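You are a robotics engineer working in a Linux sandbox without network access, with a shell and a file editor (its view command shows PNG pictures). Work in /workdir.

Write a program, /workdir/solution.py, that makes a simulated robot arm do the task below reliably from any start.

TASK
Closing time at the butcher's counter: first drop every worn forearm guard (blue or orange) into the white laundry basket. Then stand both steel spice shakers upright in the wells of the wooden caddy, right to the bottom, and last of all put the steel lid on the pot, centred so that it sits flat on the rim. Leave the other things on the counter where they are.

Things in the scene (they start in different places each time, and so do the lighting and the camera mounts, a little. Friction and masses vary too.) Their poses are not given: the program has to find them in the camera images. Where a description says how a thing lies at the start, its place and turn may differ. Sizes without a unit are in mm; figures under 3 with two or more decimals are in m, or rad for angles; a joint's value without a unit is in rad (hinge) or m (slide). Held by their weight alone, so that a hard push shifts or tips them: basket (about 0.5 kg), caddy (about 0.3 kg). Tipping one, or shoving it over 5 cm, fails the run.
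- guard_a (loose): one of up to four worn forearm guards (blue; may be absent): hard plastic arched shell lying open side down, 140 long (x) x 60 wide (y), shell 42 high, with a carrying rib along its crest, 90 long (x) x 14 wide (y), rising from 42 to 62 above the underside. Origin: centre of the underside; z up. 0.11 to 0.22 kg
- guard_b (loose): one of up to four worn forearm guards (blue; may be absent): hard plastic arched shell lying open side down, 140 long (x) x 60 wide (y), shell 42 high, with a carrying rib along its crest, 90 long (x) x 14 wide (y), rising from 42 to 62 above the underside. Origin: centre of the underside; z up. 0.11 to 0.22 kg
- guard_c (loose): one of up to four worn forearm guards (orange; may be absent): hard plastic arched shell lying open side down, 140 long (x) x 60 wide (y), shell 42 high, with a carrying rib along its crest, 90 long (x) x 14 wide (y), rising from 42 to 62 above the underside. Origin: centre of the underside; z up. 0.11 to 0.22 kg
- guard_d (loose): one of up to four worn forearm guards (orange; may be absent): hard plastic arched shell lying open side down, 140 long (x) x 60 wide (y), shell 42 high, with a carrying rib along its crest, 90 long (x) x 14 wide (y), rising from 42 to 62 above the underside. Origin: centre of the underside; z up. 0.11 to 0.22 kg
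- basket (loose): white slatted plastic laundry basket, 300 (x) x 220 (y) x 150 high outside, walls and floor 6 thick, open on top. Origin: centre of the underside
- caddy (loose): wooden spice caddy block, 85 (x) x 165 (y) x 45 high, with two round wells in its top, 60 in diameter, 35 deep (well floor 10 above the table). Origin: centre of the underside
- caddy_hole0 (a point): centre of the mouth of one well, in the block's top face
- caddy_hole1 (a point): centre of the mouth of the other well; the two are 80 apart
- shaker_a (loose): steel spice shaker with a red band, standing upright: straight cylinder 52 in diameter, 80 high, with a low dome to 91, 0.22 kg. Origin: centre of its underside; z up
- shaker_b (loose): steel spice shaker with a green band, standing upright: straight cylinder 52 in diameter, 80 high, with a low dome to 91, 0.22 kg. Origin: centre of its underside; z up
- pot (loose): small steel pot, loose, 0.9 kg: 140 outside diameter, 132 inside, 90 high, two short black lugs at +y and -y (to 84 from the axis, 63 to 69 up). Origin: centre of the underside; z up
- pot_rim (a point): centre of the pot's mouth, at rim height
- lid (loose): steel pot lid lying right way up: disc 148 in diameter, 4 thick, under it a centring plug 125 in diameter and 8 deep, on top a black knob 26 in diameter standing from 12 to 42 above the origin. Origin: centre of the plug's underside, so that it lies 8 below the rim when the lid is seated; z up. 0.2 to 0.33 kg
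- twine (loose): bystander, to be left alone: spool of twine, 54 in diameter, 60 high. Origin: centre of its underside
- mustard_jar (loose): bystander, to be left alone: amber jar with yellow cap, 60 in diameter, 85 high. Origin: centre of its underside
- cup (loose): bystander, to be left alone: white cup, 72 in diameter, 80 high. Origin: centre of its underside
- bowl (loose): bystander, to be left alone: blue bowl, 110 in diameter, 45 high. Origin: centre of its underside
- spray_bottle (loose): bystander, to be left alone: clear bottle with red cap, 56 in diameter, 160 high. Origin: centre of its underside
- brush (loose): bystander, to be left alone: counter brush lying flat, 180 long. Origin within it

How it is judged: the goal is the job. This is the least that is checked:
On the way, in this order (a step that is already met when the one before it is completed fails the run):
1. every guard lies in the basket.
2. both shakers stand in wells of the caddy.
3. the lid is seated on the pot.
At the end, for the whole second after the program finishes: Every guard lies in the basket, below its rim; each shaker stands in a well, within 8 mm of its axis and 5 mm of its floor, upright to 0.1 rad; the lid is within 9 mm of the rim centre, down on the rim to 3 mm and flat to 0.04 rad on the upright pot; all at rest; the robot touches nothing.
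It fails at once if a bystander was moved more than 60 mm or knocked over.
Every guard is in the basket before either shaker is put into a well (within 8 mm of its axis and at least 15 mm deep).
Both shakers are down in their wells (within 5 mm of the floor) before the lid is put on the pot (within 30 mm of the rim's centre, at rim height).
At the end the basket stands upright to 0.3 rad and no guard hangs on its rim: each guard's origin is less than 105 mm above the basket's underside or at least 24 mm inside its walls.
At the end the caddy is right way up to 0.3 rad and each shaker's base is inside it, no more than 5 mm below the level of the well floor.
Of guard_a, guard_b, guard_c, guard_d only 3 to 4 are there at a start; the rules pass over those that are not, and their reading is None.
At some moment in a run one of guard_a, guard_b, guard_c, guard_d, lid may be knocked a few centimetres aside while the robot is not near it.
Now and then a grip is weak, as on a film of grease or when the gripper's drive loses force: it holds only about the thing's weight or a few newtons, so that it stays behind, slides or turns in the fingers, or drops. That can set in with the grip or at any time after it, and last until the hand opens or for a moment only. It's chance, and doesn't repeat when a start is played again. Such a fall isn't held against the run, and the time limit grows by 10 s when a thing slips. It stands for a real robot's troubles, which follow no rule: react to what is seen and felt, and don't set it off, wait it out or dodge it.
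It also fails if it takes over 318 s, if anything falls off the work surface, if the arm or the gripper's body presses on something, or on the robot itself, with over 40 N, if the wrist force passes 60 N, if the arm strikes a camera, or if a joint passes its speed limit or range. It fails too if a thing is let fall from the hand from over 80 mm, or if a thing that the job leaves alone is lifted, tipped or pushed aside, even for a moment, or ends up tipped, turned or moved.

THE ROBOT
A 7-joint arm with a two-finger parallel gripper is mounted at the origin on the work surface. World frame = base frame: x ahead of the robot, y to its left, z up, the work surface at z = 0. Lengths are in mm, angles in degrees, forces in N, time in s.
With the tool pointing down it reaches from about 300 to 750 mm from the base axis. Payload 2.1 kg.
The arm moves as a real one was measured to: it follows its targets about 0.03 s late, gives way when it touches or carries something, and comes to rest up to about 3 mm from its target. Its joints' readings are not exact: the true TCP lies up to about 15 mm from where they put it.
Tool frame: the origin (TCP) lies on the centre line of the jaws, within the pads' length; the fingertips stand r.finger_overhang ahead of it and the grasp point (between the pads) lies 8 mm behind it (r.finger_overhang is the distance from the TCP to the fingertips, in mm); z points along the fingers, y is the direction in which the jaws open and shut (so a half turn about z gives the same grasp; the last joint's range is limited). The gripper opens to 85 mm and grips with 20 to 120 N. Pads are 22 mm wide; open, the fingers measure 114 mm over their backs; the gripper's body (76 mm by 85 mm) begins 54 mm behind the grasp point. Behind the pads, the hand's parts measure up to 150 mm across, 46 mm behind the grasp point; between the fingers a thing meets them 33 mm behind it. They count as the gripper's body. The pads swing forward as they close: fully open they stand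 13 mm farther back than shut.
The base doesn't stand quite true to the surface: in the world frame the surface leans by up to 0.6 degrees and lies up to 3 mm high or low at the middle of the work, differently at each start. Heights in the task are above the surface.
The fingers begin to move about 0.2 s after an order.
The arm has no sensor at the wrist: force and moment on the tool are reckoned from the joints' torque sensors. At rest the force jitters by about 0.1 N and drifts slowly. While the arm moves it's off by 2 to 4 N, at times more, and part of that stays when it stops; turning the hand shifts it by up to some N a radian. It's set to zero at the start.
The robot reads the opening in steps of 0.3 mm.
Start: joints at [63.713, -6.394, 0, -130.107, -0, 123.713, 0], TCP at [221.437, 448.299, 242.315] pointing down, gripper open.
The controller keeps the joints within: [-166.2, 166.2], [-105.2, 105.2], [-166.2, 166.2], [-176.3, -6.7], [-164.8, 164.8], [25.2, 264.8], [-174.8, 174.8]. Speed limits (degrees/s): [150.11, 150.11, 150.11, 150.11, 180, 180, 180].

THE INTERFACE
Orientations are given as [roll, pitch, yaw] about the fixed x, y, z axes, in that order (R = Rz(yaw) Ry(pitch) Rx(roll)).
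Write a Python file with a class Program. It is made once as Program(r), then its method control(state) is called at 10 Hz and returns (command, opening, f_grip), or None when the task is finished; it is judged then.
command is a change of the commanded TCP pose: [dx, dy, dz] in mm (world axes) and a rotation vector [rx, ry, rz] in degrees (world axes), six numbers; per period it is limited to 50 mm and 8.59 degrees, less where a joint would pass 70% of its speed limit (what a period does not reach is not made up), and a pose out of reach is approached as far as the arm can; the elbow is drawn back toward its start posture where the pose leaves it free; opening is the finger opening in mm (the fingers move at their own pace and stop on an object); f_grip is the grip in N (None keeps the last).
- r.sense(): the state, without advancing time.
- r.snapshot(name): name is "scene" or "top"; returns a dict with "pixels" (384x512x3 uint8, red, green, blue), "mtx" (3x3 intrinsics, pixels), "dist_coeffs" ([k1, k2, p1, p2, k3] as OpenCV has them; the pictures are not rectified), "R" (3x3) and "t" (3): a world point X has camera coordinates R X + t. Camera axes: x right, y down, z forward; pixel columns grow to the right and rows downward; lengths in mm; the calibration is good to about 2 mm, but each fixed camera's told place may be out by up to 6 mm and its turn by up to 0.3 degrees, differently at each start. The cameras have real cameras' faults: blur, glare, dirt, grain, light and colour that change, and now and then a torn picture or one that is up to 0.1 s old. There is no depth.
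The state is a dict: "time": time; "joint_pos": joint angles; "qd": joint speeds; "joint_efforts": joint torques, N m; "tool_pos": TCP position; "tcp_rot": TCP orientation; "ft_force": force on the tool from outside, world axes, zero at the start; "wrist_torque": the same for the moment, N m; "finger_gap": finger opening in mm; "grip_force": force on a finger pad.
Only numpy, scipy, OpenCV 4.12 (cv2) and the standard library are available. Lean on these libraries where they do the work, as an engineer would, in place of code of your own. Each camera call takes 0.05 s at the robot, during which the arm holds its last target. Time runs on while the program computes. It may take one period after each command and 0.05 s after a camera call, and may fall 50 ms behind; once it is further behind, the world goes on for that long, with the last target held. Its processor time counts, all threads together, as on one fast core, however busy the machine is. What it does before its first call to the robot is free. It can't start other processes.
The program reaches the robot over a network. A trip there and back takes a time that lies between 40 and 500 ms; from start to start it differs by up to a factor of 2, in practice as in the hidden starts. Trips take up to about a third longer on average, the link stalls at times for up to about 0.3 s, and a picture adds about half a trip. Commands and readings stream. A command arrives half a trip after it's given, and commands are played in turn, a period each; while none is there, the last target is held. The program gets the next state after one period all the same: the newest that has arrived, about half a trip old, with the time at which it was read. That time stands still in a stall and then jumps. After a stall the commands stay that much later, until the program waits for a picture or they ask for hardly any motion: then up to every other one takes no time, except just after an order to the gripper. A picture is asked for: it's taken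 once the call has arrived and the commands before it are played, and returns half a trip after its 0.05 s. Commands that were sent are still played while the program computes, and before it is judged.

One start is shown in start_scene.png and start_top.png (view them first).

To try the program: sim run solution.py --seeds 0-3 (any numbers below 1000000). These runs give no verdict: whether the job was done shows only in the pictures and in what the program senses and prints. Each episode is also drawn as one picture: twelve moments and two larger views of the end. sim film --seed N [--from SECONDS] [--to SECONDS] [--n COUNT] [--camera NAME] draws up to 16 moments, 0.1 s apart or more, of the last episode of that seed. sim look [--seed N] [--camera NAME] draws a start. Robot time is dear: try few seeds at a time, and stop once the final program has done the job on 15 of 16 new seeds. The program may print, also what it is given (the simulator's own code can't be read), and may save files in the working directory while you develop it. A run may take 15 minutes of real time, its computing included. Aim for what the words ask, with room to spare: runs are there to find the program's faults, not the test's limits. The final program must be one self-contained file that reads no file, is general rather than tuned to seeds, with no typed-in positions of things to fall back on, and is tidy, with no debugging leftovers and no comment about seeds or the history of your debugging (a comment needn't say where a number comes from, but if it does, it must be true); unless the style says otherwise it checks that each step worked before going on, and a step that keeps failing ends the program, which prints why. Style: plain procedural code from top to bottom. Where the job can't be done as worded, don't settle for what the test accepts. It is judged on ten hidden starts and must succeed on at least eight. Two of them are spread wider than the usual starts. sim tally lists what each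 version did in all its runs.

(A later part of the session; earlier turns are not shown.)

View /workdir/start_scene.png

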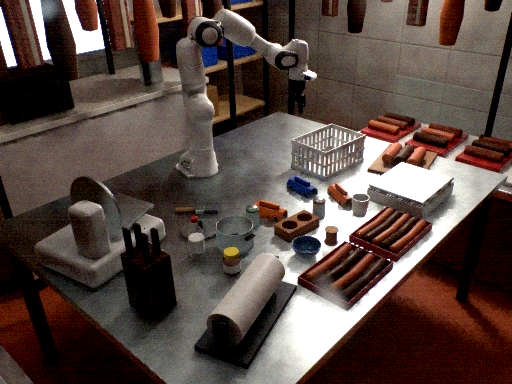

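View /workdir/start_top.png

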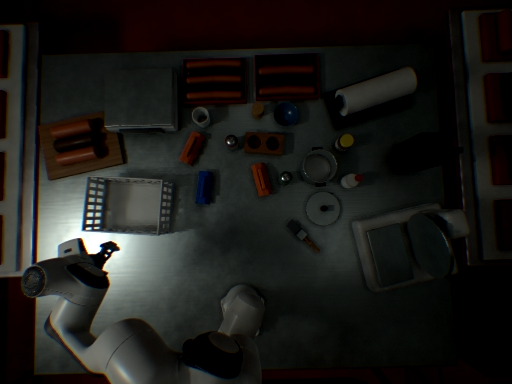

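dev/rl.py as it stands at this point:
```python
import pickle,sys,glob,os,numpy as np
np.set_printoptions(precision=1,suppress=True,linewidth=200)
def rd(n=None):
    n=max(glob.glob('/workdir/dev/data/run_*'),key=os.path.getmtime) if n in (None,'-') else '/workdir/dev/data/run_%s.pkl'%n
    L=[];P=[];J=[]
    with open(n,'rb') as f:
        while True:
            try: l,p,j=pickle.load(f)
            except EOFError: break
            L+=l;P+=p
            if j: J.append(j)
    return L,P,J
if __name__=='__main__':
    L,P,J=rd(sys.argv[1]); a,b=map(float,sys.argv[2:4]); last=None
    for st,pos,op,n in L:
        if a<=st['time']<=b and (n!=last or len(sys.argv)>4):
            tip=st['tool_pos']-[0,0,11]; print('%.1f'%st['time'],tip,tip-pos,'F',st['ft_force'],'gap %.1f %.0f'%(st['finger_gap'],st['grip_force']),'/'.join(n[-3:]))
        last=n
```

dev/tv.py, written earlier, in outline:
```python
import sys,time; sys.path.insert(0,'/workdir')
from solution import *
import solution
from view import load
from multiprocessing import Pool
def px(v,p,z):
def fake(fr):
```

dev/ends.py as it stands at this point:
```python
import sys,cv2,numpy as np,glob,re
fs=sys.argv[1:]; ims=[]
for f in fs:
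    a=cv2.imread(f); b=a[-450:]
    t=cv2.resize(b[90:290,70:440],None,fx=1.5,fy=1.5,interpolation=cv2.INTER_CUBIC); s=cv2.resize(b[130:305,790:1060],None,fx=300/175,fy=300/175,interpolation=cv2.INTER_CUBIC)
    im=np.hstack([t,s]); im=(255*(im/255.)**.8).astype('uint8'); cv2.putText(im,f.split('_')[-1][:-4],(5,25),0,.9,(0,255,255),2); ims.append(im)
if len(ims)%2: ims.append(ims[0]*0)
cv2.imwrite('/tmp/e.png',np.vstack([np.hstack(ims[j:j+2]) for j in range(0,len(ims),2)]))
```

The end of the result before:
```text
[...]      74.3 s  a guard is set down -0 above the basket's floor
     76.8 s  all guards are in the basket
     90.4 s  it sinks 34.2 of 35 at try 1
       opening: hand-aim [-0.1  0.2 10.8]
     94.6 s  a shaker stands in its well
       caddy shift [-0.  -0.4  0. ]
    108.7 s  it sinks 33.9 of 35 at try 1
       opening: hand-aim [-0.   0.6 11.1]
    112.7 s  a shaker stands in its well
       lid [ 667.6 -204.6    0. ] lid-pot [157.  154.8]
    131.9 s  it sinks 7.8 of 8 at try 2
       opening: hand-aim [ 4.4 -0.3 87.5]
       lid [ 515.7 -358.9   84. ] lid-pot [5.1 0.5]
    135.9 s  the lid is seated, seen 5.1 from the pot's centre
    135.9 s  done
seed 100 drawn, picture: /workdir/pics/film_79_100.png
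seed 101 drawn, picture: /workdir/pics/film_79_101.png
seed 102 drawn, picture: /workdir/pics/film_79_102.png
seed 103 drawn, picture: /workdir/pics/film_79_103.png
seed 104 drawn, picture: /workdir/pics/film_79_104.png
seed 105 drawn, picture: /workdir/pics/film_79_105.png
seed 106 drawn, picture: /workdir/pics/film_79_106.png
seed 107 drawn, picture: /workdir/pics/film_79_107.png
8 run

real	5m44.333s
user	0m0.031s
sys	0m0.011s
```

```bash
cd /workdir/dev; python3 rl.py 22853159 141 147.6 all | cut -c1-110; echo; python3 rl.py 22957728 52 55.5 all| cut -c1-110; echo; python3 rl.py 22984350 24.5 29 all| cut -c1-120; python3 rl.py 22984350 38.5 41 all| cut -c1-120; python3 rl.py 23086521 113 132| cut -c1-120
cat > z2.py <<'E'
from tv import *
from rl import rd
ims=[]
def crop(v,c,z,r):
    a=sample(v,v['light'],stencil(100,.5)+c[:2],z); a=cv2.cvtColor(np.clip((a-np.median(a))*200+140,0,255).astype('uint8'),8)
    for t in range(0,360,15): cv2.circle(a,tuple(np.round(200+2*r*unit(t)).astype(int)),1,(0,0,255),-1)
    return a
for n in sys.argv[1:]:
    n,k=n.split(':'); k=int(k)
    L,P,J=rd(n); j=J[-1]
    v0=take_view(fake(P[k-1][1]),4); v=take_view(fake(P[k][1]),4); ims.append(np.vstack([crop(v0,j['pot'],90,68),crop(v,j['pot'],94,74)]))
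cv2.imwrite('/tmp/a.png',np.hstack(ims))
E
python3 z2.py 22853159:-6 22853159:-1 22853271:-1 23086521:-1; python3 ends.py ../pics/film_79_*
```

View /tmp/a.png

View /tmp/e.png

```text
141.1 [ 381.6 -155.3  125.9] [-1.3 -0.1  5.6] F [-3.   4.6 -0.7] gap 23.8 79 close_pot/seat_lid/feel_down
141.2 [ 381.2 -155.1  123.5] [-1.7  0.1  5.1] F [-2.   5.3 -0.2] gap 23.8 79 close_pot/seat_lid/feel_down
141.3 [ 381.4 -155.2  121.1] [-1.6  0.2  4.6] F [-2.7  5.   0.8] gap 23.8 79 close_pot/seat_lid/feel_down
141.4 [ 381.6 -155.3  119.8] [-1.4  0.1  5.1] F [-3.   4.1  0.8] gap 23.8 79 close_pot/seat_lid/feel_down
141.4 [ 381.6 -155.3  118.7] [-1.4  0.2  5.6] F [-2.7  4.6 -0. ] gap 23.8 79 close_pot/seat_lid/feel_down
141.6 [ 381.6 -155.2  116.3] [-1.5  0.3  5.2] F [-3.9  3.1 -0.2] gap 23.8 79 close_pot/seat_lid/feel_down
141.7 [ 381.6 -155.3  114.4] [-1.4  0.3  5.1] F [-2.9  3.1  0.7] gap 23.8 79 close_pot/seat_lid/feel_down
141.8 [ 381.7 -155.3  112.6] [-1.3  0.3  5.2] F [-4.4  5.4  0.4] gap 23.8 79 close_pot/seat_lid/feel_down
141.9 [ 381.8 -155.3  111.1] [-1.3  0.4  5.6] F [-3.   5.6  0.3] gap 23.8 79 close_pot/seat_lid/feel_down
142.0 [ 381.8 -155.3  109.4] [-1.2  0.4  3.9] F [-7.3  6.9 12.4] gap 23.8 81 seat_lid/feel_down/wait_until_sti
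142.1 [ 382.4 -155.6  109.4] [-0.6  0.1  3.9] F [-5.9  4.2  7. ] gap 23.8 80 seat_lid/feel_down/wait_until_sti
142.2 [ 382.5 -155.7  109.4] [-0.5  0.   1.4] F [-6.5  4.7 10.3] gap 23.8 80 feel_down/move_to_height/move
142.3 [ 382.6 -155.7  109.4] [-0.4 -0.  -1. ] F [-6.6  4.4 10.4] gap 23.8 80 feel_down/move_to_height/move
142.4 [ 382.6 -155.7  109.4] [-0.4  0.  -3.5] F [-6.7  4.2 10.4] gap 23.8 80 seat_lid/move_to_height/move
142.5 [ 382.7 -155.7  109.4] [-0.3 -0.  -5.9] F [-6.2  4.   6.5] gap 23.8 80 seat_lid/move_to_height/move
142.6 [ 382.8 -155.8  109.6] [-2.5 -0.1 -5.8] F [-5.2  3.6  2.3] gap 23.8 79 feel_for_opening/feel_for_opening
142.7 [ 382.6 -155.6  110.7] [-8.7 -0.1 -4.6] F [-4.4  3.6 -1. ] gap 23.8 79 feel_for_opening/feel_for_opening
142.8 [ 382.7 -155.6  113.6] [-15.9  -0.3  -1.8] F [-3.2  4.7 -1.3] gap 23.8 79 feel_for_opening/feel_for_open
142.9 [ 384.3 -155.6  115.3] [-20.4  -0.4  -0.1] F [-4.5  4.4 -2.1] gap 23.8 79 feel_for_opening/feel_for_open
143.0 [ 389.  -155.2  115.5] [-17.9  -0.1   0.2] F [-5.8  4.9 -0.8] gap 23.8 79 feel_for_opening/feel_for_open
143.0 [ 394.9 -155.1  115. ] [-12.    0.1  -0.3] F [-3.9  4.9 -1.9] gap 23.8 79 feel_for_opening/settle/wait_u
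143.2 [ 403.8 -155.1  114.3] [-3.2  0.  -1.1] F [-3.6  4.3 -2.5] gap 23.8 79 feel_for_opening/settle/wait_unti
143.2 [ 406.8 -155.1  114.2] [-0.1 -0.  -1.1] F [-5.   3.9 -2.1] gap 23.8 79 feel_for_opening/settle/wait_unti
143.4 [ 406.6 -155.1  114.2] [-0.3  0.  -1.1] F [-4.9  4.  -2.5] gap 23.8 79 feel_for_opening/settle/move
143.5 [ 406.6 -155.1  114.2] [-0.3  0.  -1.1] F [-4.6  3.7 -2.2] gap 23.8 79 feel_for_opening/settle/wait_unti
143.6 [ 406.6 -155.1  114.2] [-0.3  0.  -1.1] F [-4.7  3.7 -2.2] gap 23.8 79 feel_for_opening/settle/wait_unti
143.7 [ 406.7 -155.1  114.4] [-0.2  0.  -0.9] F [-4.8  4.  -2.4] gap 23.8 79 feel_for_opening/settle/wait_unti
143.8 [ 406.7 -155.   114.8] [-0.2  0.1  1.4] F [-4.9  4.  -2.2] gap 23.8 79 feel_for_opening/feel_for_opening
143.9 [ 406.7 -154.9  114.8] [-0.2  0.2  3.4] F [-4.4  4.  -2.4] gap 23.8 79 feel_for_opening/feel_for_opening
144.0 [ 406.7 -154.9  114.8] [-0.2  0.2  5.4] F [-4.7  3.8 -2.6] gap 23.8 79 feel_for_opening/feel_for_opening
144.1 [ 406.4 -154.9  114.6] [-0.5  0.3  6.4] F [-4.6  3.9 -1.1] gap 23.8 79 feel_for_opening/feel_for_opening
144.1 [ 405.8 -154.6  113.2] [-1.3  0.6  6.4] F [-2.9  3.9 -1. ] gap 23.8 79 feel_for_opening/feel_for_opening
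144.3 [ 406.  -154.7  110.1] [-1.2  0.6  5.3] F [-3.4  3.  -1.2] gap 23.8 79 feel_for_opening/feel_for_opening
144.4 [ 406.2 -154.8  109.2] [-1.   0.4  6.3] F [-4.1  2.6  3.4] gap 23.8 79 feel_for_opening/feel_for_opening
144.5 [ 406.3 -154.9  109.1] [-1.1  0.4  6.4] F [-4.2  2.8  4. ] gap 23.8 79 feel_for_opening/feel_for_opening
144.6 [ 406.3 -154.9  108.9] [-1.   0.4  6.1] F [-4.8  2.9  8.8] gap 23.8 80 feel_for_opening/feel_down/wait_u
144.7 [ 406.5 -155.   108.6] [-0.8  0.3  5.8] F [-5.3  3.9 12.3] gap 23.8 80 feel_for_opening/feel_down/wait_u
144.8 [ 406.5 -155.   108.6] [-0.8  0.3  2.6] F [-5.6  4.  12. ] gap 23.8 80 feel_down/move_to_height/move
144.9 [ 406.5 -155.   108.6] [-0.8  0.3 -0.6] F [-5.7  4.  12. ] gap 23.8 80 feel_down/move_to_height/move
145.0 [ 406.6 -155.   108.6] [-0.8  0.3 -3.6] F [-5.5  4.  10.6] gap 23.8 80 feel_for_opening/move_to_height/m
145.1 [ 407.1 -155.2  109. ] [-0.3  0.1 -6.4] F [-4.5  4.1  4.4] gap 23.8 80 feel_for_opening/move_to_height/m
145.2 [ 407.4 -155.3  109.4] [-2.  -0.1 -5.9] F [-4.3  3.9 -0.3] gap 23.8 79 feel_for_opening/feel_for_opening
145.3 [ 407.3 -155.3  110.9] [-4.1 -0.2 -4.4] F [-4.8  4.2 -1.8] gap 23.8 79 feel_for_opening/feel_for_opening
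145.4 [ 407.4 -155.3  114.7] [-4.  -0.2 -0.6] F [-4.7  3.9 -2.7] gap 23.8 79 feel_for_opening/settle/wait_unti
145.5 [ 408.6 -155.2  116.6] [-2.8 -0.1  1.2] F [-4.1  3.7 -2.3] gap 23.8 79 feel_for_opening/settle/wait_unti
145.6 [ 410.2 -154.7  116.2] [-1.2  0.4  0.8] F [-3.7  3.7 -2.7] gap 23.8 79 feel_for_opening/settle/wait_unti
145.7 [ 410.6 -154.7  115.4] [-0.8  0.4  0.1] F [-2.9  4.8 -2.2] gap 23.8 79 feel_for_opening/settle/wait_unti
145.8 [ 410.6 -154.8  115.4] [-0.8  0.3  2.1] F [-3.1  5.4 -1.9] gap 23.8 79 feel_for_opening/feel_for_opening
145.9 [ 410.6 -154.9  115.4] [-0.8  0.2  4.1] F [-3.5  5.8 -2. ] gap 23.8 79 feel_for_opening/feel_for_opening
146.0 [ 410.6 -154.9  115.4] [-0.8  0.2  6.1] F [-3.4  5.8 -2. ] gap 23.8 79 feel_for_opening/feel_for_opening
146.0 [ 410.6 -154.9  115.4] [-0.8  0.2  7.1] F [-3.4  5.8 -2. ] gap 23.8 79 feel_for_opening/feel_for_opening
146.2 [ 410.3 -154.7  112.7] [-1.2  0.4  6.3] F [-2.5  4.3 -1.3] gap 23.8 79 feel_for_opening/feel_for_opening
146.2 [ 410.6 -154.8  111.4] [-0.9  0.3  7. ] F [-2.2  3.  -2. ] gap 23.8 79 feel_for_opening/feel_for_opening
146.4 [ 410.6 -154.8  110.8] [-0.9  0.3  7.1] F [-3.8  4.2 -0.4] gap 23.8 79 feel_for_opening/feel_for_opening
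146.5 [ 410.4 -154.7  109.3] [-1.1  0.4  7.1] F [-3.5  3.5  0.7] gap 23.8 79 feel_for_opening/feel_for_opening
146.6 [ 410.5 -154.7  107.3] [-1.1  0.4  7.1] F [-3.8  4.1 -0.6] gap 23.8 79 feel_for_opening/feel_for_opening
146.7 [ 410.6 -154.8  105.1] [-1.   0.4  6.9] F [-2.8  3.8  0.1] gap 23.8 79 feel_for_opening/feel_for_opening
146.8 [ 410.6 -154.8  104. ] [-0.9  0.4  7.1] F [-3.3  4.7 -0.1] gap 23.8 79 feel_for_opening/feel_for_opening
146.8 [ 410.7 -154.8  103.6] [-0.8  0.4  7.1] F [-3.   5.1 -0.1] gap 23.8 79 feel_for_opening/feel_for_opening
147.0 [ 410.7 -154.8  101.6] [-0.9  0.4  5.1] F [-6.2  5.7  5.8] gap 23.8 80 feel_for_opening/feel_down/wait_u
147.1 [ 411.6 -155.2  101.5] [ 0.1 -0.   5. ] F [-6.6  5.1  5.3] gap 23.8 80 feel_for_opening/feel_down/wait_u
147.2 [ 411.6 -155.2  101.5] [ 0.1 -0.   2.5] F [-7.1  5.4  7.7] gap 23.8 80 feel_down/move_to_height/move
147.3 [ 411.6 -155.2  101.5] [ 0.1 -0.   0.1] F [-7.2  5.4  8.3] gap 23.8 80 feel_down/move_to_height/move
147.4 [ 411.6 -155.2  101.5] [ 0.1 -0.   0.1] F [-7.1  5.3  8.2] gap 23.8 80 close_pot/seat_lid/set_fingers
147.5 [ 411.7 -155.2  101.6] [ 0.2 -0.1  0.2] F [-6.1  4.9  3.3] gap 23.8 80 close_pot/seat_lid/set_fingers
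147.6 [ 411.8 -155.2  101.7] [ 0.2 -0.   0.3] F [-5.2  4.8 -0. ] gap 23.8 79 close_pot/seat_lid/set_fingers

52.1 [416.1 523.7 220.2] [ 0.1  0.3 29.7] F [-1.4  0.  -1.9] gap 12.6 53 lower_into_basket/move_to_height/move
52.2 [415.6 523.2 217. ] [-0.4 -0.2 44.6] F [-0.7 -0.2  0.7] gap 12.6 53 lower_into_basket/move_to_height/move
52.3 [415.3 522.7 206.6] [-0.7 -0.7 50.5] F [-1.2 -0.7  0.7] gap 12.6 53 lower_into_basket/move_to_height/move
52.4 [415.4 522.7 187.4] [-0.6 -0.7 42.5] F [ 0.3 -1.7  0.9] gap 12.6 53 lower_into_basket/move_to_height/move
52.5 [415.6 523.1 165.7] [-0.4 -0.3 24.8] F [-1.1 -1.1 -0.4] gap 12.6 53 lower_into_basket/move_to_height/move
52.5 [415.6 523.1 165.7] [-0.4 -0.3 24.8] F [-1.1 -1.1 -0.4] gap 12.6 53 lower_into_basket/settle/wait_until_s
52.7 [415.7 523.1 141.8] [-0.3 -0.3  0.9] F [-0.2 -1.9 -2.2] gap 12.6 53 lower_into_basket/settle/wait_until_s
52.8 [415.9 523.4 139.4] [-0.2 -0.  -1.5] F [-1.  -0.7 -1.4] gap 12.6 53 lower_into_basket/settle/wait_until_s
52.9 [415.9 523.5 139.5] [-0.2  0.1  1.5] F [-1.  -0.5 -2.6] gap 12.6 53 clear_guards/lower_into_basket/feel_d
53.0 [415.9 523.5 139.5] [-0.1  0.1  4.3] F [-1.2 -0.3 -2. ] gap 12.6 53 clear_guards/lower_into_basket/feel_d
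53.1 [415.9 523.5 139.5] [-0.1  0.1  7.2] F [-1.5 -0.5 -1.3] gap 12.6 53 clear_guards/lower_into_basket/feel_d
53.2 [415.8 523.3 139. ] [-0.3 -0.2  8.6] F [-0.7 -1.  -0.6] gap 12.6 53 clear_guards/lower_into_basket/feel_d
53.3 [415.6 523.  136.3] [-0.5 -0.5  8.6] F [-1.2 -0.   1. ] gap 12.6 53 clear_guards/lower_into_basket/feel_d
53.4 [415.6 523.1 132.2] [-0.5 -0.5  7.4] F [-3.4 -0.8 -0.4] gap 12.6 53 clear_guards/lower_into_basket/feel_d
53.5 [415.8 523.2 129.7] [-0.4 -0.4  7.7] F [-0.7  1.5 -1.9] gap 12.6 53 clear_guards/lower_into_basket/feel_d
53.6 [415.8 523.3 128. ] [-0.4 -0.4  8.6] F [-0.4 -0.8 -1.6] gap 12.6 53 clear_guards/lower_into_basket/feel_d
53.7 [415.7 523.2 126.1] [-0.5 -0.5  8.6] F [-0.5 -1.7 -1.1] gap 12.6 53 clear_guards/lower_into_basket/feel_d
53.8 [415.8 523.4 123.2] [-0.4 -0.3  5.8] F [-1.2  0.9  8.2] gap 12.6 55 lower_into_basket/feel_down/wait_unti
53.8 [415.8 523.4 123.2] [-0.4 -0.3  5.8] F [-1.2  0.9  8.2] gap 12.6 55 lower_into_basket/feel_down/wait_unti
53.8 [415.8 523.4 123.2] [-0.4 -0.3  5.8] F [-1.2  0.9  8.2] gap 12.6 55 lower_into_basket/feel_down/wait_unti
54.1 [416.  523.6 114.3] [-0.2 -0.1 -3.2] F [-0.2 -0.6  0.4] gap 12.6 53 lower_into_basket/feel_down/wait_unti
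54.2 [416.3 523.9 115.3] [ 0.1  0.2 -2.2] F [-2.2 -0.9 -1.6] gap 12.6 53 lower_into_basket/feel_down/wait_unti
54.3 [416.4 524.2 116. ] [ 0.2  0.5 -1.4] F [-0.3 -1.2 -0.4] gap 12.6 53 lower_into_basket/feel_down/wait_unti
54.4 [416.4 524.2 116. ] [ 0.2  0.4 -1.4] F [ 0.2 -1.3 -1.1] gap 12.6 53 feel_down/move_to_height/move
54.5 [416.4 524.1 116. ] [ 0.2  0.4 -1.4] F [ 0.3 -1.4 -1.1] gap 12.6 53 clear_guards/lower_into_basket/set_fi
54.6 [416.4 524.1 116. ] [ 0.2  0.4 -1.4] F [ 0.5 -1.5 -0.9] gap 12.6 53 clear_guards/lower_into_basket/set_fi
54.7 [416.4 524.1 116. ] [ 0.2  0.4 -1.4] F [ 0.3 -1.4 -1.1] gap 12.6 53 clear_guards/lower_into_basket/set_fi
54.8 [416.4 524.1 116. ] [ 0.2  0.4 -1.4] F [ 0.2 -1.4 -1. ] gap 12.6 53 clear_guards/lower_into_basket/set_fi
54.9 [416.4 524.1 116. ] [ 0.2  0.4 -1.4] F [-0.1 -1.6 -0.5] gap 14.0 4 clear_guards/lower_into_basket/set_fin
55.0 [416.6 524.5 116.5] [ 0.4  0.8 -0.9] F [-1.3 -1.1  0.9] gap 28.6 0 clear_guards/lower_into_basket/set_fin
55.1 [416.7 524.5 116.8] [ 0.5  0.8 -0.6] F [-1.5 -1.4  0.5] gap 34.7 0 lower_into_basket/set_fingers/wait_unt
55.2 [416.7 524.5 116.8] [ 0.5  0.8 -5.8] F [-1.5 -1.1  0.1] gap 34.7 0 travel/move_to_height/move
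55.3 [416.7 524.5 116.8] [  0.5   0.8 -20.3] F [-1.9 -1.6  0.1] gap 34.7 0 travel/move_to_height/move
55.4 [416.7 524.5 116.8] [  0.5   0.8 -41.3] F [-1.7 -1.8  0.2] gap 34.7 0 travel/move_to_height/move
55.5 [416.8 524.6 118.8] [  0.6   0.9 -62.6] F [-1.5 -2.4 -0.9] gap 34.7 0 travel/move_to_height/move

24.5 [524.8 151.5  77.4] [0.3 0.8 2.5] F [ 2.1 -6.5  0.2] gap 40.9 0 clear_guards/grip_guard/feel_down
24.6 [524.7 151.5  77.4] [0.3 0.8 4.9] F [ 1.5 -6.2  0.1] gap 40.9 0 clear_guards/grip_guard/feel_down
24.7 [524.5 151.4  77. ] [-0.1  0.7  7. ] F [ 1.3 -5.8  0.4] gap 40.9 0 clear_guards/grip_guard/feel_down
24.8 [523.8 151.2  75. ] [-0.8  0.4  7.4] F [ 0.5 -2.3  2.7] gap 40.9 0 clear_guards/grip_guard/feel_down
24.9 [524.1 151.2  72.1] [-0.7  0.4  6.9] F [ 2.5 -1.7  2.8] gap 40.9 0 clear_guards/grip_guard/feel_down
25.0 [524.2 151.3  68.8] [-0.6  0.5  6.1] F [ 3.8 -3.9  2. ] gap 40.9 0 clear_guards/grip_guard/feel_down
25.1 [524.3 151.3  66.8] [-0.6  0.4  6.5] F [ 2.6 -3.3  2.9] gap 40.9 0 clear_guards/grip_guard/feel_down
25.2 [524.4 151.3  64.3] [-0.6  0.4  6.4] F [ 2.9 -4.5  3.1] gap 40.9 0 clear_guards/grip_guard/feel_down
25.3 [524.4 151.3  62.3] [-0.6  0.4  6.9] F [ 3.4 -5.4  2.1] gap 40.9 0 clear_guards/grip_guard/feel_down
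25.4 [524.5 151.4  59.8] [-0.6  0.4  6.7] F [ 3.1 -6.1  2.2] gap 40.9 0 clear_guards/grip_guard/feel_down
25.5 [524.5 151.4  57. ] [-0.6  0.4  4.6] F [ 2.7 -5.5  1.8] gap 40.9 0 clear_guards/grip_guard/feel_down
25.6 [524.5 151.4  54.4] [-0.6  0.4  2.1] F [ 1.5 -4.2  3.1] gap 40.9 0 clear_guards/grip_guard/feel_down
25.7 [524.6 151.4  52.6] [-0.5  0.4  0.3] F [ 2.9 -4.3  3. ] gap 40.9 0 close_on_rib/close_fingers/set_fingers
25.8 [524.7 151.4  52.3] [-0.4  0.5 -0. ] F [ 2.5 -3.9  2.6] gap 40.9 0 close_on_rib/close_fingers/set_fingers
25.9 [524.7 151.4  52.3] [-0.4  0.5 -0. ] F [ 2.3 -3.7  2.5] gap 40.9 0 close_on_rib/close_fingers/set_fingers
26.0 [524.7 151.4  52.3] [-0.4  0.5 -0. ] F [ 2.4 -3.5  2.6] gap 40.9 0 close_on_rib/close_fingers/set_fingers
26.1 [524.7 151.4  52.3] [-0.4  0.5 -0.1] F [ 2.2 -3.3  2.4] gap 28.8 0 close_on_rib/close_fingers/set_fingers
26.2 [524.7 151.4  52.3] [-0.4  0.5 -0.1] F [ 1.2 -3.3  5.8] gap 13.7 13 close_on_rib/close_fingers/set_fingers
26.3 [525.4 151.8  53.2] [0.3 0.8 0.8] F [ 1.1 -3.6 -1.3] gap 12.9 49 close_fingers/set_fingers/wait_until_still
26.4 [525.3 151.8  52.9] [ 0.2  0.8 -4.6] F [ 0.9 -3.4  2.1] gap 12.9 49 lift/move_to_height/move
26.5 [525.4 151.8  52.9] [ 0.3  0.8 -4.6] F [ 1.1 -3.2  0.1] gap 13.7 8 clear_guards/lift/wait_until_still
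26.6 [525.6 151.8  53.5] [ 0.5  0.8 -4. ] F [ 0.3 -4.8 -0.4] gap 14.0 6 clear_guards/lift/wait_until_still
26.7 [525.6 151.7  56.7] [ 0.5  0.7 -0.8] F [ 0.4 -5.4 -0.8] gap 13.7 5 clear_guards/lift/wait_until_still
26.8 [525.5 151.6  58. ] [0.4 0.7 0.5] F [ 1.9 -5.   0.5] gap 13.7 5 clear_guards/lift/wait_until_still
26.9 [525.3 151.5  57.9] [0.2 0.6 0.4] F [ 1.9 -4.5  0.2] gap 13.7 5 lift/set_down/wait_until_still
27.0 [525.3 151.5  57.9] [0.2 0.6 0.4] F [ 1.9 -4.3  0.2] gap 13.7 5 lift/set_down/wait_until_still
27.1 [525.3 151.5  57.8] [0.2 0.6 2.8] F [ 2.  -4.3  0.4] gap 13.7 5 lift/set_down/feel_down
27.2 [525.3 151.5  57.8] [0.2 0.6 5.2] F [ 2.2 -4.3  0.4] gap 14.0 5 lift/set_down/feel_down
27.3 [525.1 151.5  57.5] [-0.   0.5  7.3] F [ 2.4 -4.   2. ] gap 14.0 6 lift/set_down/feel_down
27.4 [524.8 151.5  55.3] [-0.4  0.5  6. ] F [ 3.2 -4.2  4.1] gap 14.0 6 lift/set_down/feel_down
27.5 [524.9 151.6  52.1] [-0.3  0.6  2.7] F [ 2.6 -5.   3.1] gap 14.0 6 lift/set_down/feel_down
27.6 [525.1 151.6  50.5] [-0.1  0.6  1.2] F [ 2.1 -3.3  4. ] gap 14.3 3 lift/set_down/set_fingers
27.7 [525.1 151.5  50.5] [-0.1  0.6  1.1] F [ 1.7 -3.6  4.7] gap 14.3 4 lift/set_down/set_fingers
27.7 [525.1 151.5  50.5] [-0.1  0.6  1.1] F [ 1.7 -3.6  4.7] gap 14.3 4 lift/set_down/set_fingers
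27.9 [525.2 151.6  50.5] [-0.   0.6  1.2] F [ 2.1 -3.6  5.4] gap 14.3 6 lift/set_down/set_fingers
28.0 [525.1 151.5  50.2] [-0.2  0.5  0.9] F [ 1.5 -4.7  2.8] gap 23.8 0 lift/set_down/set_fingers
28.1 [524.9 151.5  49.9] [-0.3  0.5  0.5] F [ 1.5 -4.3  2.3] gap 38.6 0 lift/set_down/set_fingers
28.2 [524.9 151.5  49.8] [-0.4  0.5  0.5] F [ 1.6 -3.8  1.9] gap 40.9 0 set_down/set_fingers/wait_until_still
28.3 [524.9 151.5  49.8] [-0.4  0.5 -4.7] F [ 1.9 -3.5  1.7] gap 40.9 0 travel/move_to_height/move
28.4 [524.9 151.5  49.8] [ -0.4   0.5 -19.7] F [ 1.9 -3.8  1.6] gap 40.9 0 travel/move_to_height/move
28.5 [525.  151.5  50. ] [ -0.2   0.5 -42.5] F [ 1.8 -4.4  1.8] gap 40.9 0 travel/move_to_height/move
28.6 [526.1 151.8  52.5] [  0.8   0.8 -68.2] F [ 2.4 -4.9 -1.7] gap 40.9 0 travel/move_to_height/move
28.7 [527.  152.1  67.5] [  1.8   1.2 -83.2] F [ 2.2 -4.3 -2.6] gap 40.9 0 travel/move_to_height/move
28.8 [527.5 152.4  94.5] [  2.3   1.4 -84.3] F [ 2.9 -4.4 -0.5] gap 40.9 0 travel/move_to_height/move
28.9 [527.1 152.4 123.5] [  1.8   1.4 -78.3] F [ 2.6 -5.3  0.1] gap 40.9 0 travel/move_to_height/move
29.0 [526.5 152.3 151.4] [  1.2   1.3 -65.4] F [ 3.3 -2.5 -0.1] gap 40.9 0 travel/move_to_height/move
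38.6 [525.9 151.7  57.1] [-0.4  0.5  4.7] F [ 1.8 -5.4  2. ] gap 40.9 0 clear_guards/grip_guard/feel_down
38.7 [526.  151.7  54.7] [-0.3  0.5  2.3] F [ 1.1 -3.8  3.1] gap 40.9 0 clear_guards/grip_guard/feel_down
38.8 [526.  151.7  53.3] [-0.3  0.5  0.9] F [ 1.8 -3.3  3.3] gap 40.9 0 clear_guards/grip_guard/feel_down
38.9 [526.  151.8  52.7] [-0.2  0.5  0.4] F [ 3.2 -3.9  3.3] gap 40.9 0 close_on_rib/close_fingers/set_fingers
39.0 [526.1 151.8  52.7] [-0.2  0.5  0.4] F [ 3.1 -4.   3.2] gap 40.9 0 close_on_rib/close_fingers/set_fingers
39.1 [526.1 151.8  52.7] [-0.2  0.5  0.4] F [ 3.1 -4.   3.2] gap 40.9 0 close_on_rib/close_fingers/set_fingers
39.2 [526.1 151.8  52.7] [-0.2  0.5  0.4] F [ 3.  -4.   2.9] gap 40.9 0 close_on_rib/close_fingers/set_fingers
39.3 [526.1 151.8  52.7] [-0.2  0.5  0.4] F [ 3.2 -4.   2.9] gap 40.9 0 close_on_rib/close_fingers/set_fingers
39.4 [526.1 151.8  52.7] [-0.2  0.5  0.4] F [ 3.3 -4.   2.7] gap 30.0 0 close_on_rib/close_fingers/set_fingers
39.5 [526.1 151.8  52.8] [-0.1  0.5  0.4] F [-2.5 -6.6 21.9] gap 12.9 46 close_fingers/set_fingers/wait_until_still
39.6 [526.4 152.   53.2] [0.2 0.8 0.8] F [ 1.6 -5.5  4.6] gap 12.9 50 close_fingers/set_fingers/wait_until_still
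39.7 [526.5 152.1  53.2] [ 0.3  0.8 -4.2] F [ 1.4 -5.   5.5] gap 12.9 50 lift/move_to_height/move
39.8 [526.6 152.1  53.2] [ 0.3  0.8 -4.2] F [ 1.2 -5.5  3.7] gap 14.0 4 clear_guards/lift/wait_until_still
39.9 [526.5 152.   53.1] [ 0.2  0.7 -4.4] F [ 1.9 -5.6  3.8] gap 14.0 4 clear_guards/lift/wait_until_still
40.0 [526.7 152.   53.7] [ 0.4  0.8 -3.8] F [ 2.2 -6.7  1. ] gap 14.0 2 clear_guards/lift/wait_until_still
40.1 [526.8 152.   56.8] [ 0.6  0.7 -0.6] F [ 2.  -5.4  0.3] gap 14.0 2 clear_guards/lift/wait_until_still
40.2 [526.7 151.9  58.1] [0.4 0.7 0.6] F [ 2.7 -4.2  1.4] gap 14.0 4 clear_guards/lift/wait_until_still
40.3 [526.5 151.8  57.9] [0.2 0.6 0.5] F [ 2.3 -4.2  1.1] gap 14.0 5 lift/set_down/wait_until_still
40.4 [526.5 151.8  57.9] [0.2 0.6 0.4] F [ 2.3 -4.5  1.3] gap 14.0 5 lift/set_down/wait_until_still
40.5 [526.5 151.8  57.9] [0.2 0.6 2.9] F [ 2.4 -4.8  1.2] gap 14.0 4 lift/set_down/feel_down
40.6 [526.5 151.8  57.9] [0.2 0.6 5.3] F [ 2.5 -4.7  1.5] gap 14.0 4 lift/set_down/feel_down
40.7 [526.2 151.7  57.4] [-0.1  0.5  7.3] F [ 2.5 -4.7  2.2] gap 14.0 4 lift/set_down/feel_down
40.8 [525.8 151.7  54.5] [-0.6  0.4  5.2] F [ 2.1 -3.6  2.9] gap 14.3 4 lift/set_down/feel_down
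40.9 [525.9 151.7  51.5] [-0.6  0.5  2.1] F [ 1.6 -5.6  3.4] gap 14.3 4 lift/set_down/feel_down
41.0 [526.1 151.7  50.5] [-0.3  0.5  1.1] F [ 1.6 -5.4  3.8] gap 14.6 1 lift/set_down/set_fingers
41.0 [526.1 151.7  50.5] [-0.3  0.5  1.1] F [ 1.6 -5.4  3.8] gap 14.6 1 lift/set_down/set_fingers
117.3 [ 673.5 -198.1  223.1] [-2.4  1.5  1.1] F [-0.8  4.7 -0.6] gap 56.0 0 hover/settle/wait_until_still
117.7 [ 676.  -199.   222.8] [0.1 0.6 5.8] F [0.  5.1 0.7] gap 56.0 0 hover/move_to_height/move
118.6 [ 674.8 -199.    64.7] [-1.1  0.5  9.2] F [-1.2  4.8 -0.9] gap 56.0 0 hover/settle/wait_until_still
119.1 [ 676.  -199.2   57.2] [0.  0.3 1.6] F [-1.1  3.7 -0.4] gap 56.0 0 hover/settle/move
119.2 [ 675.9 -199.2   57.1] [-0.   0.3  1.5] F [-1.1  4.  -0.2] gap 56.0 0 hover/settle/wait_until_still
119.5 [ 675.2 -199.5   55.7] [-0.7  0.1  3.1] F [-0.1  5.4 -0.4] gap 56.0 0 close_pot/grip_knob/feel_down
121.2 [ 676.2 -199.7   16. ] [-0.2  0.1  9. ] F [-1.7  4.7  8.9] gap 56.0 4 grip_knob/feel_down/wait_until_still
121.4 [ 676.7 -199.9   15.7] [ 0.3 -0.1  4.5] F [-4.1  5.4 15.6] gap 56.0 7 feel_down/move_to_height/move
121.6 [ 676.9 -200.    15.9] [ 0.5 -0.2 -2.9] F [-4.   5.1 11.7] gap 56.0 5 grip_knob/move_to_height/move
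121.8 [ 677.  -200.    16.5] [ 0.6 -0.2 -5.5] F [-1.1  4.4  0.8] gap 56.0 0 grip_knob/close_fingers/set_fingers
122.4 [ 676.4 -199.8   22.9] [-0.   0.   0.9] F [-0.5  5.1 -2.8] gap 23.8 78 close_fingers/set_fingers/wait_until_still
122.5 [ 676.3 -199.8   22.7] [-0.2  0.  -2. ] F [-2.3  4.6  0.4] gap 23.8 79 lift/move_to_height/move
122.7 [ 676.5 -199.8   23. ] [ 0.  -0.  -9.4] F [-1.4  4.9 -0.9] gap 25.2 21 carry/lift/wait_until_still
123.3 [ 675.6 -199.6   30.9] [-0.8  0.2 -4.4] F [ 0.4  2.4 -2.7] gap 23.5 80 lift/move_to_height/move
124.2 [ 676.6 -199.7  122.2] [ 1.8  1.4 -7.8] F [-0.8  4.5 -2.4] gap 23.5 80 seat_lid/carry/move
125.8 [ 508.1 -332.9  128.5] [ 2.8  1.9 -1.5] F [-0.1  4.7 -1.8] gap 23.5 80 seat_lid/carry/wait_until_still
126.2 [ 505.  -334.6  128.4] [-0.3  0.1  1.1] F [-0.2  3.7 -2.4] gap 23.5 80 close_pot/seat_lid/feel_down
126.8 [ 504.8 -334.3  117.3] [-0.9  0.6  3.4] F [-1.8  6.   8.5] gap 23.5 81 seat_lid/feel_down/wait_until_still
127.0 [ 505.1 -334.5  117.2] [-0.5  0.5  0.9] F [-1.6  4.7  8. ] gap 23.5 81 feel_down/move_to_height/move
127.2 [ 505.2 -334.5  117.2] [-0.5  0.4 -3.7] F [-1.6  5.3  7.2] gap 23.5 81 seat_lid/move_to_height/move
127.4 [ 505.5 -334.6  117.7] [-1.2  2.2 -5.5] F [-1.6  4.   0.1] gap 23.5 80 feel_for_opening/feel_for_opening/move
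127.9 [ 513.3 -350.2  121.8] [-4.1  5.3 -1.4] F [ 0.3  5.3 -1.2] gap 23.5 80 feel_for_opening/settle/wait_until_still
128.3 [ 517.4 -355.2  121.6] [ 0.1  0.4 -1.5] F [-0.8  3.3 -3.1] gap 23.5 80 feel_for_opening/settle/move
128.4 [ 517.2 -355.5  121.6] [-0.1  0.  -1.6] F [-1.   3.4 -3.7] gap 23.5 80 feel_for_opening/settle/wait_until_still
128.8 [ 517.1 -355.7  122.9] [-0.2 -0.2  2.5] F [-1.1  4.2 -2.4] gap 23.5 80 feel_for_opening/feel_for_opening/feel_down
129.4 [ 516.7 -355.4  116.2] [-1.   0.4  9.1] F [-1.3  4.7  8.4] gap 23.5 81 feel_for_opening/feel_down/wait_until_still
129.7 [ 516.8 -355.5  115.6] [-0.8  0.3  4.2] F [-1.8  4.7 13.4] gap 23.5 82 feel_down/move_to_height/move
129.9 [ 516.9 -355.5  115.7] [-0.8  0.2 -3.8] F [-2.8  5.3 11.8] gap 23.5 82 feel_for_opening/move_to_height/move
130.1 [ 517.5 -355.8  116.7] [-2.2 -0.2 -6.5] F [-1.5  3.7 -1.1] gap 23.5 80 feel_for_opening/feel_for_opening/move
130.3 [ 517.7 -356.1  122.5] [-4.1 -0.6 -0.7] F [-1.5  2.6 -2.4] gap 23.5 80 feel_for_opening/settle/wait_until_still
130.7 [ 521.3 -355.2  123.1] [-0.6  0.3  2.7] F [-0.8  4.2 -3.4] gap 23.5 80 feel_for_opening/feel_for_opening/feel_down
131.5 [ 521.8 -355.8  109.8] [-0.3 -0.2  8.8] F [-1.4  5.2  5.2] gap 23.5 81 feel_for_opening/feel_down/wait_until_still
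131.7 [ 521.7 -355.8  109.4] [-0.3 -0.2  4.1] F [-3.2  6.6 12.9] gap 23.5 82 feel_down/move_to_height/move
131.9 [ 521.7 -355.8  109.4] [-0.3 -0.2 -0.1] F [-2.8  6.5 12.5] gap 23.5 82 close_pot/seat_lid/set_fingers
```

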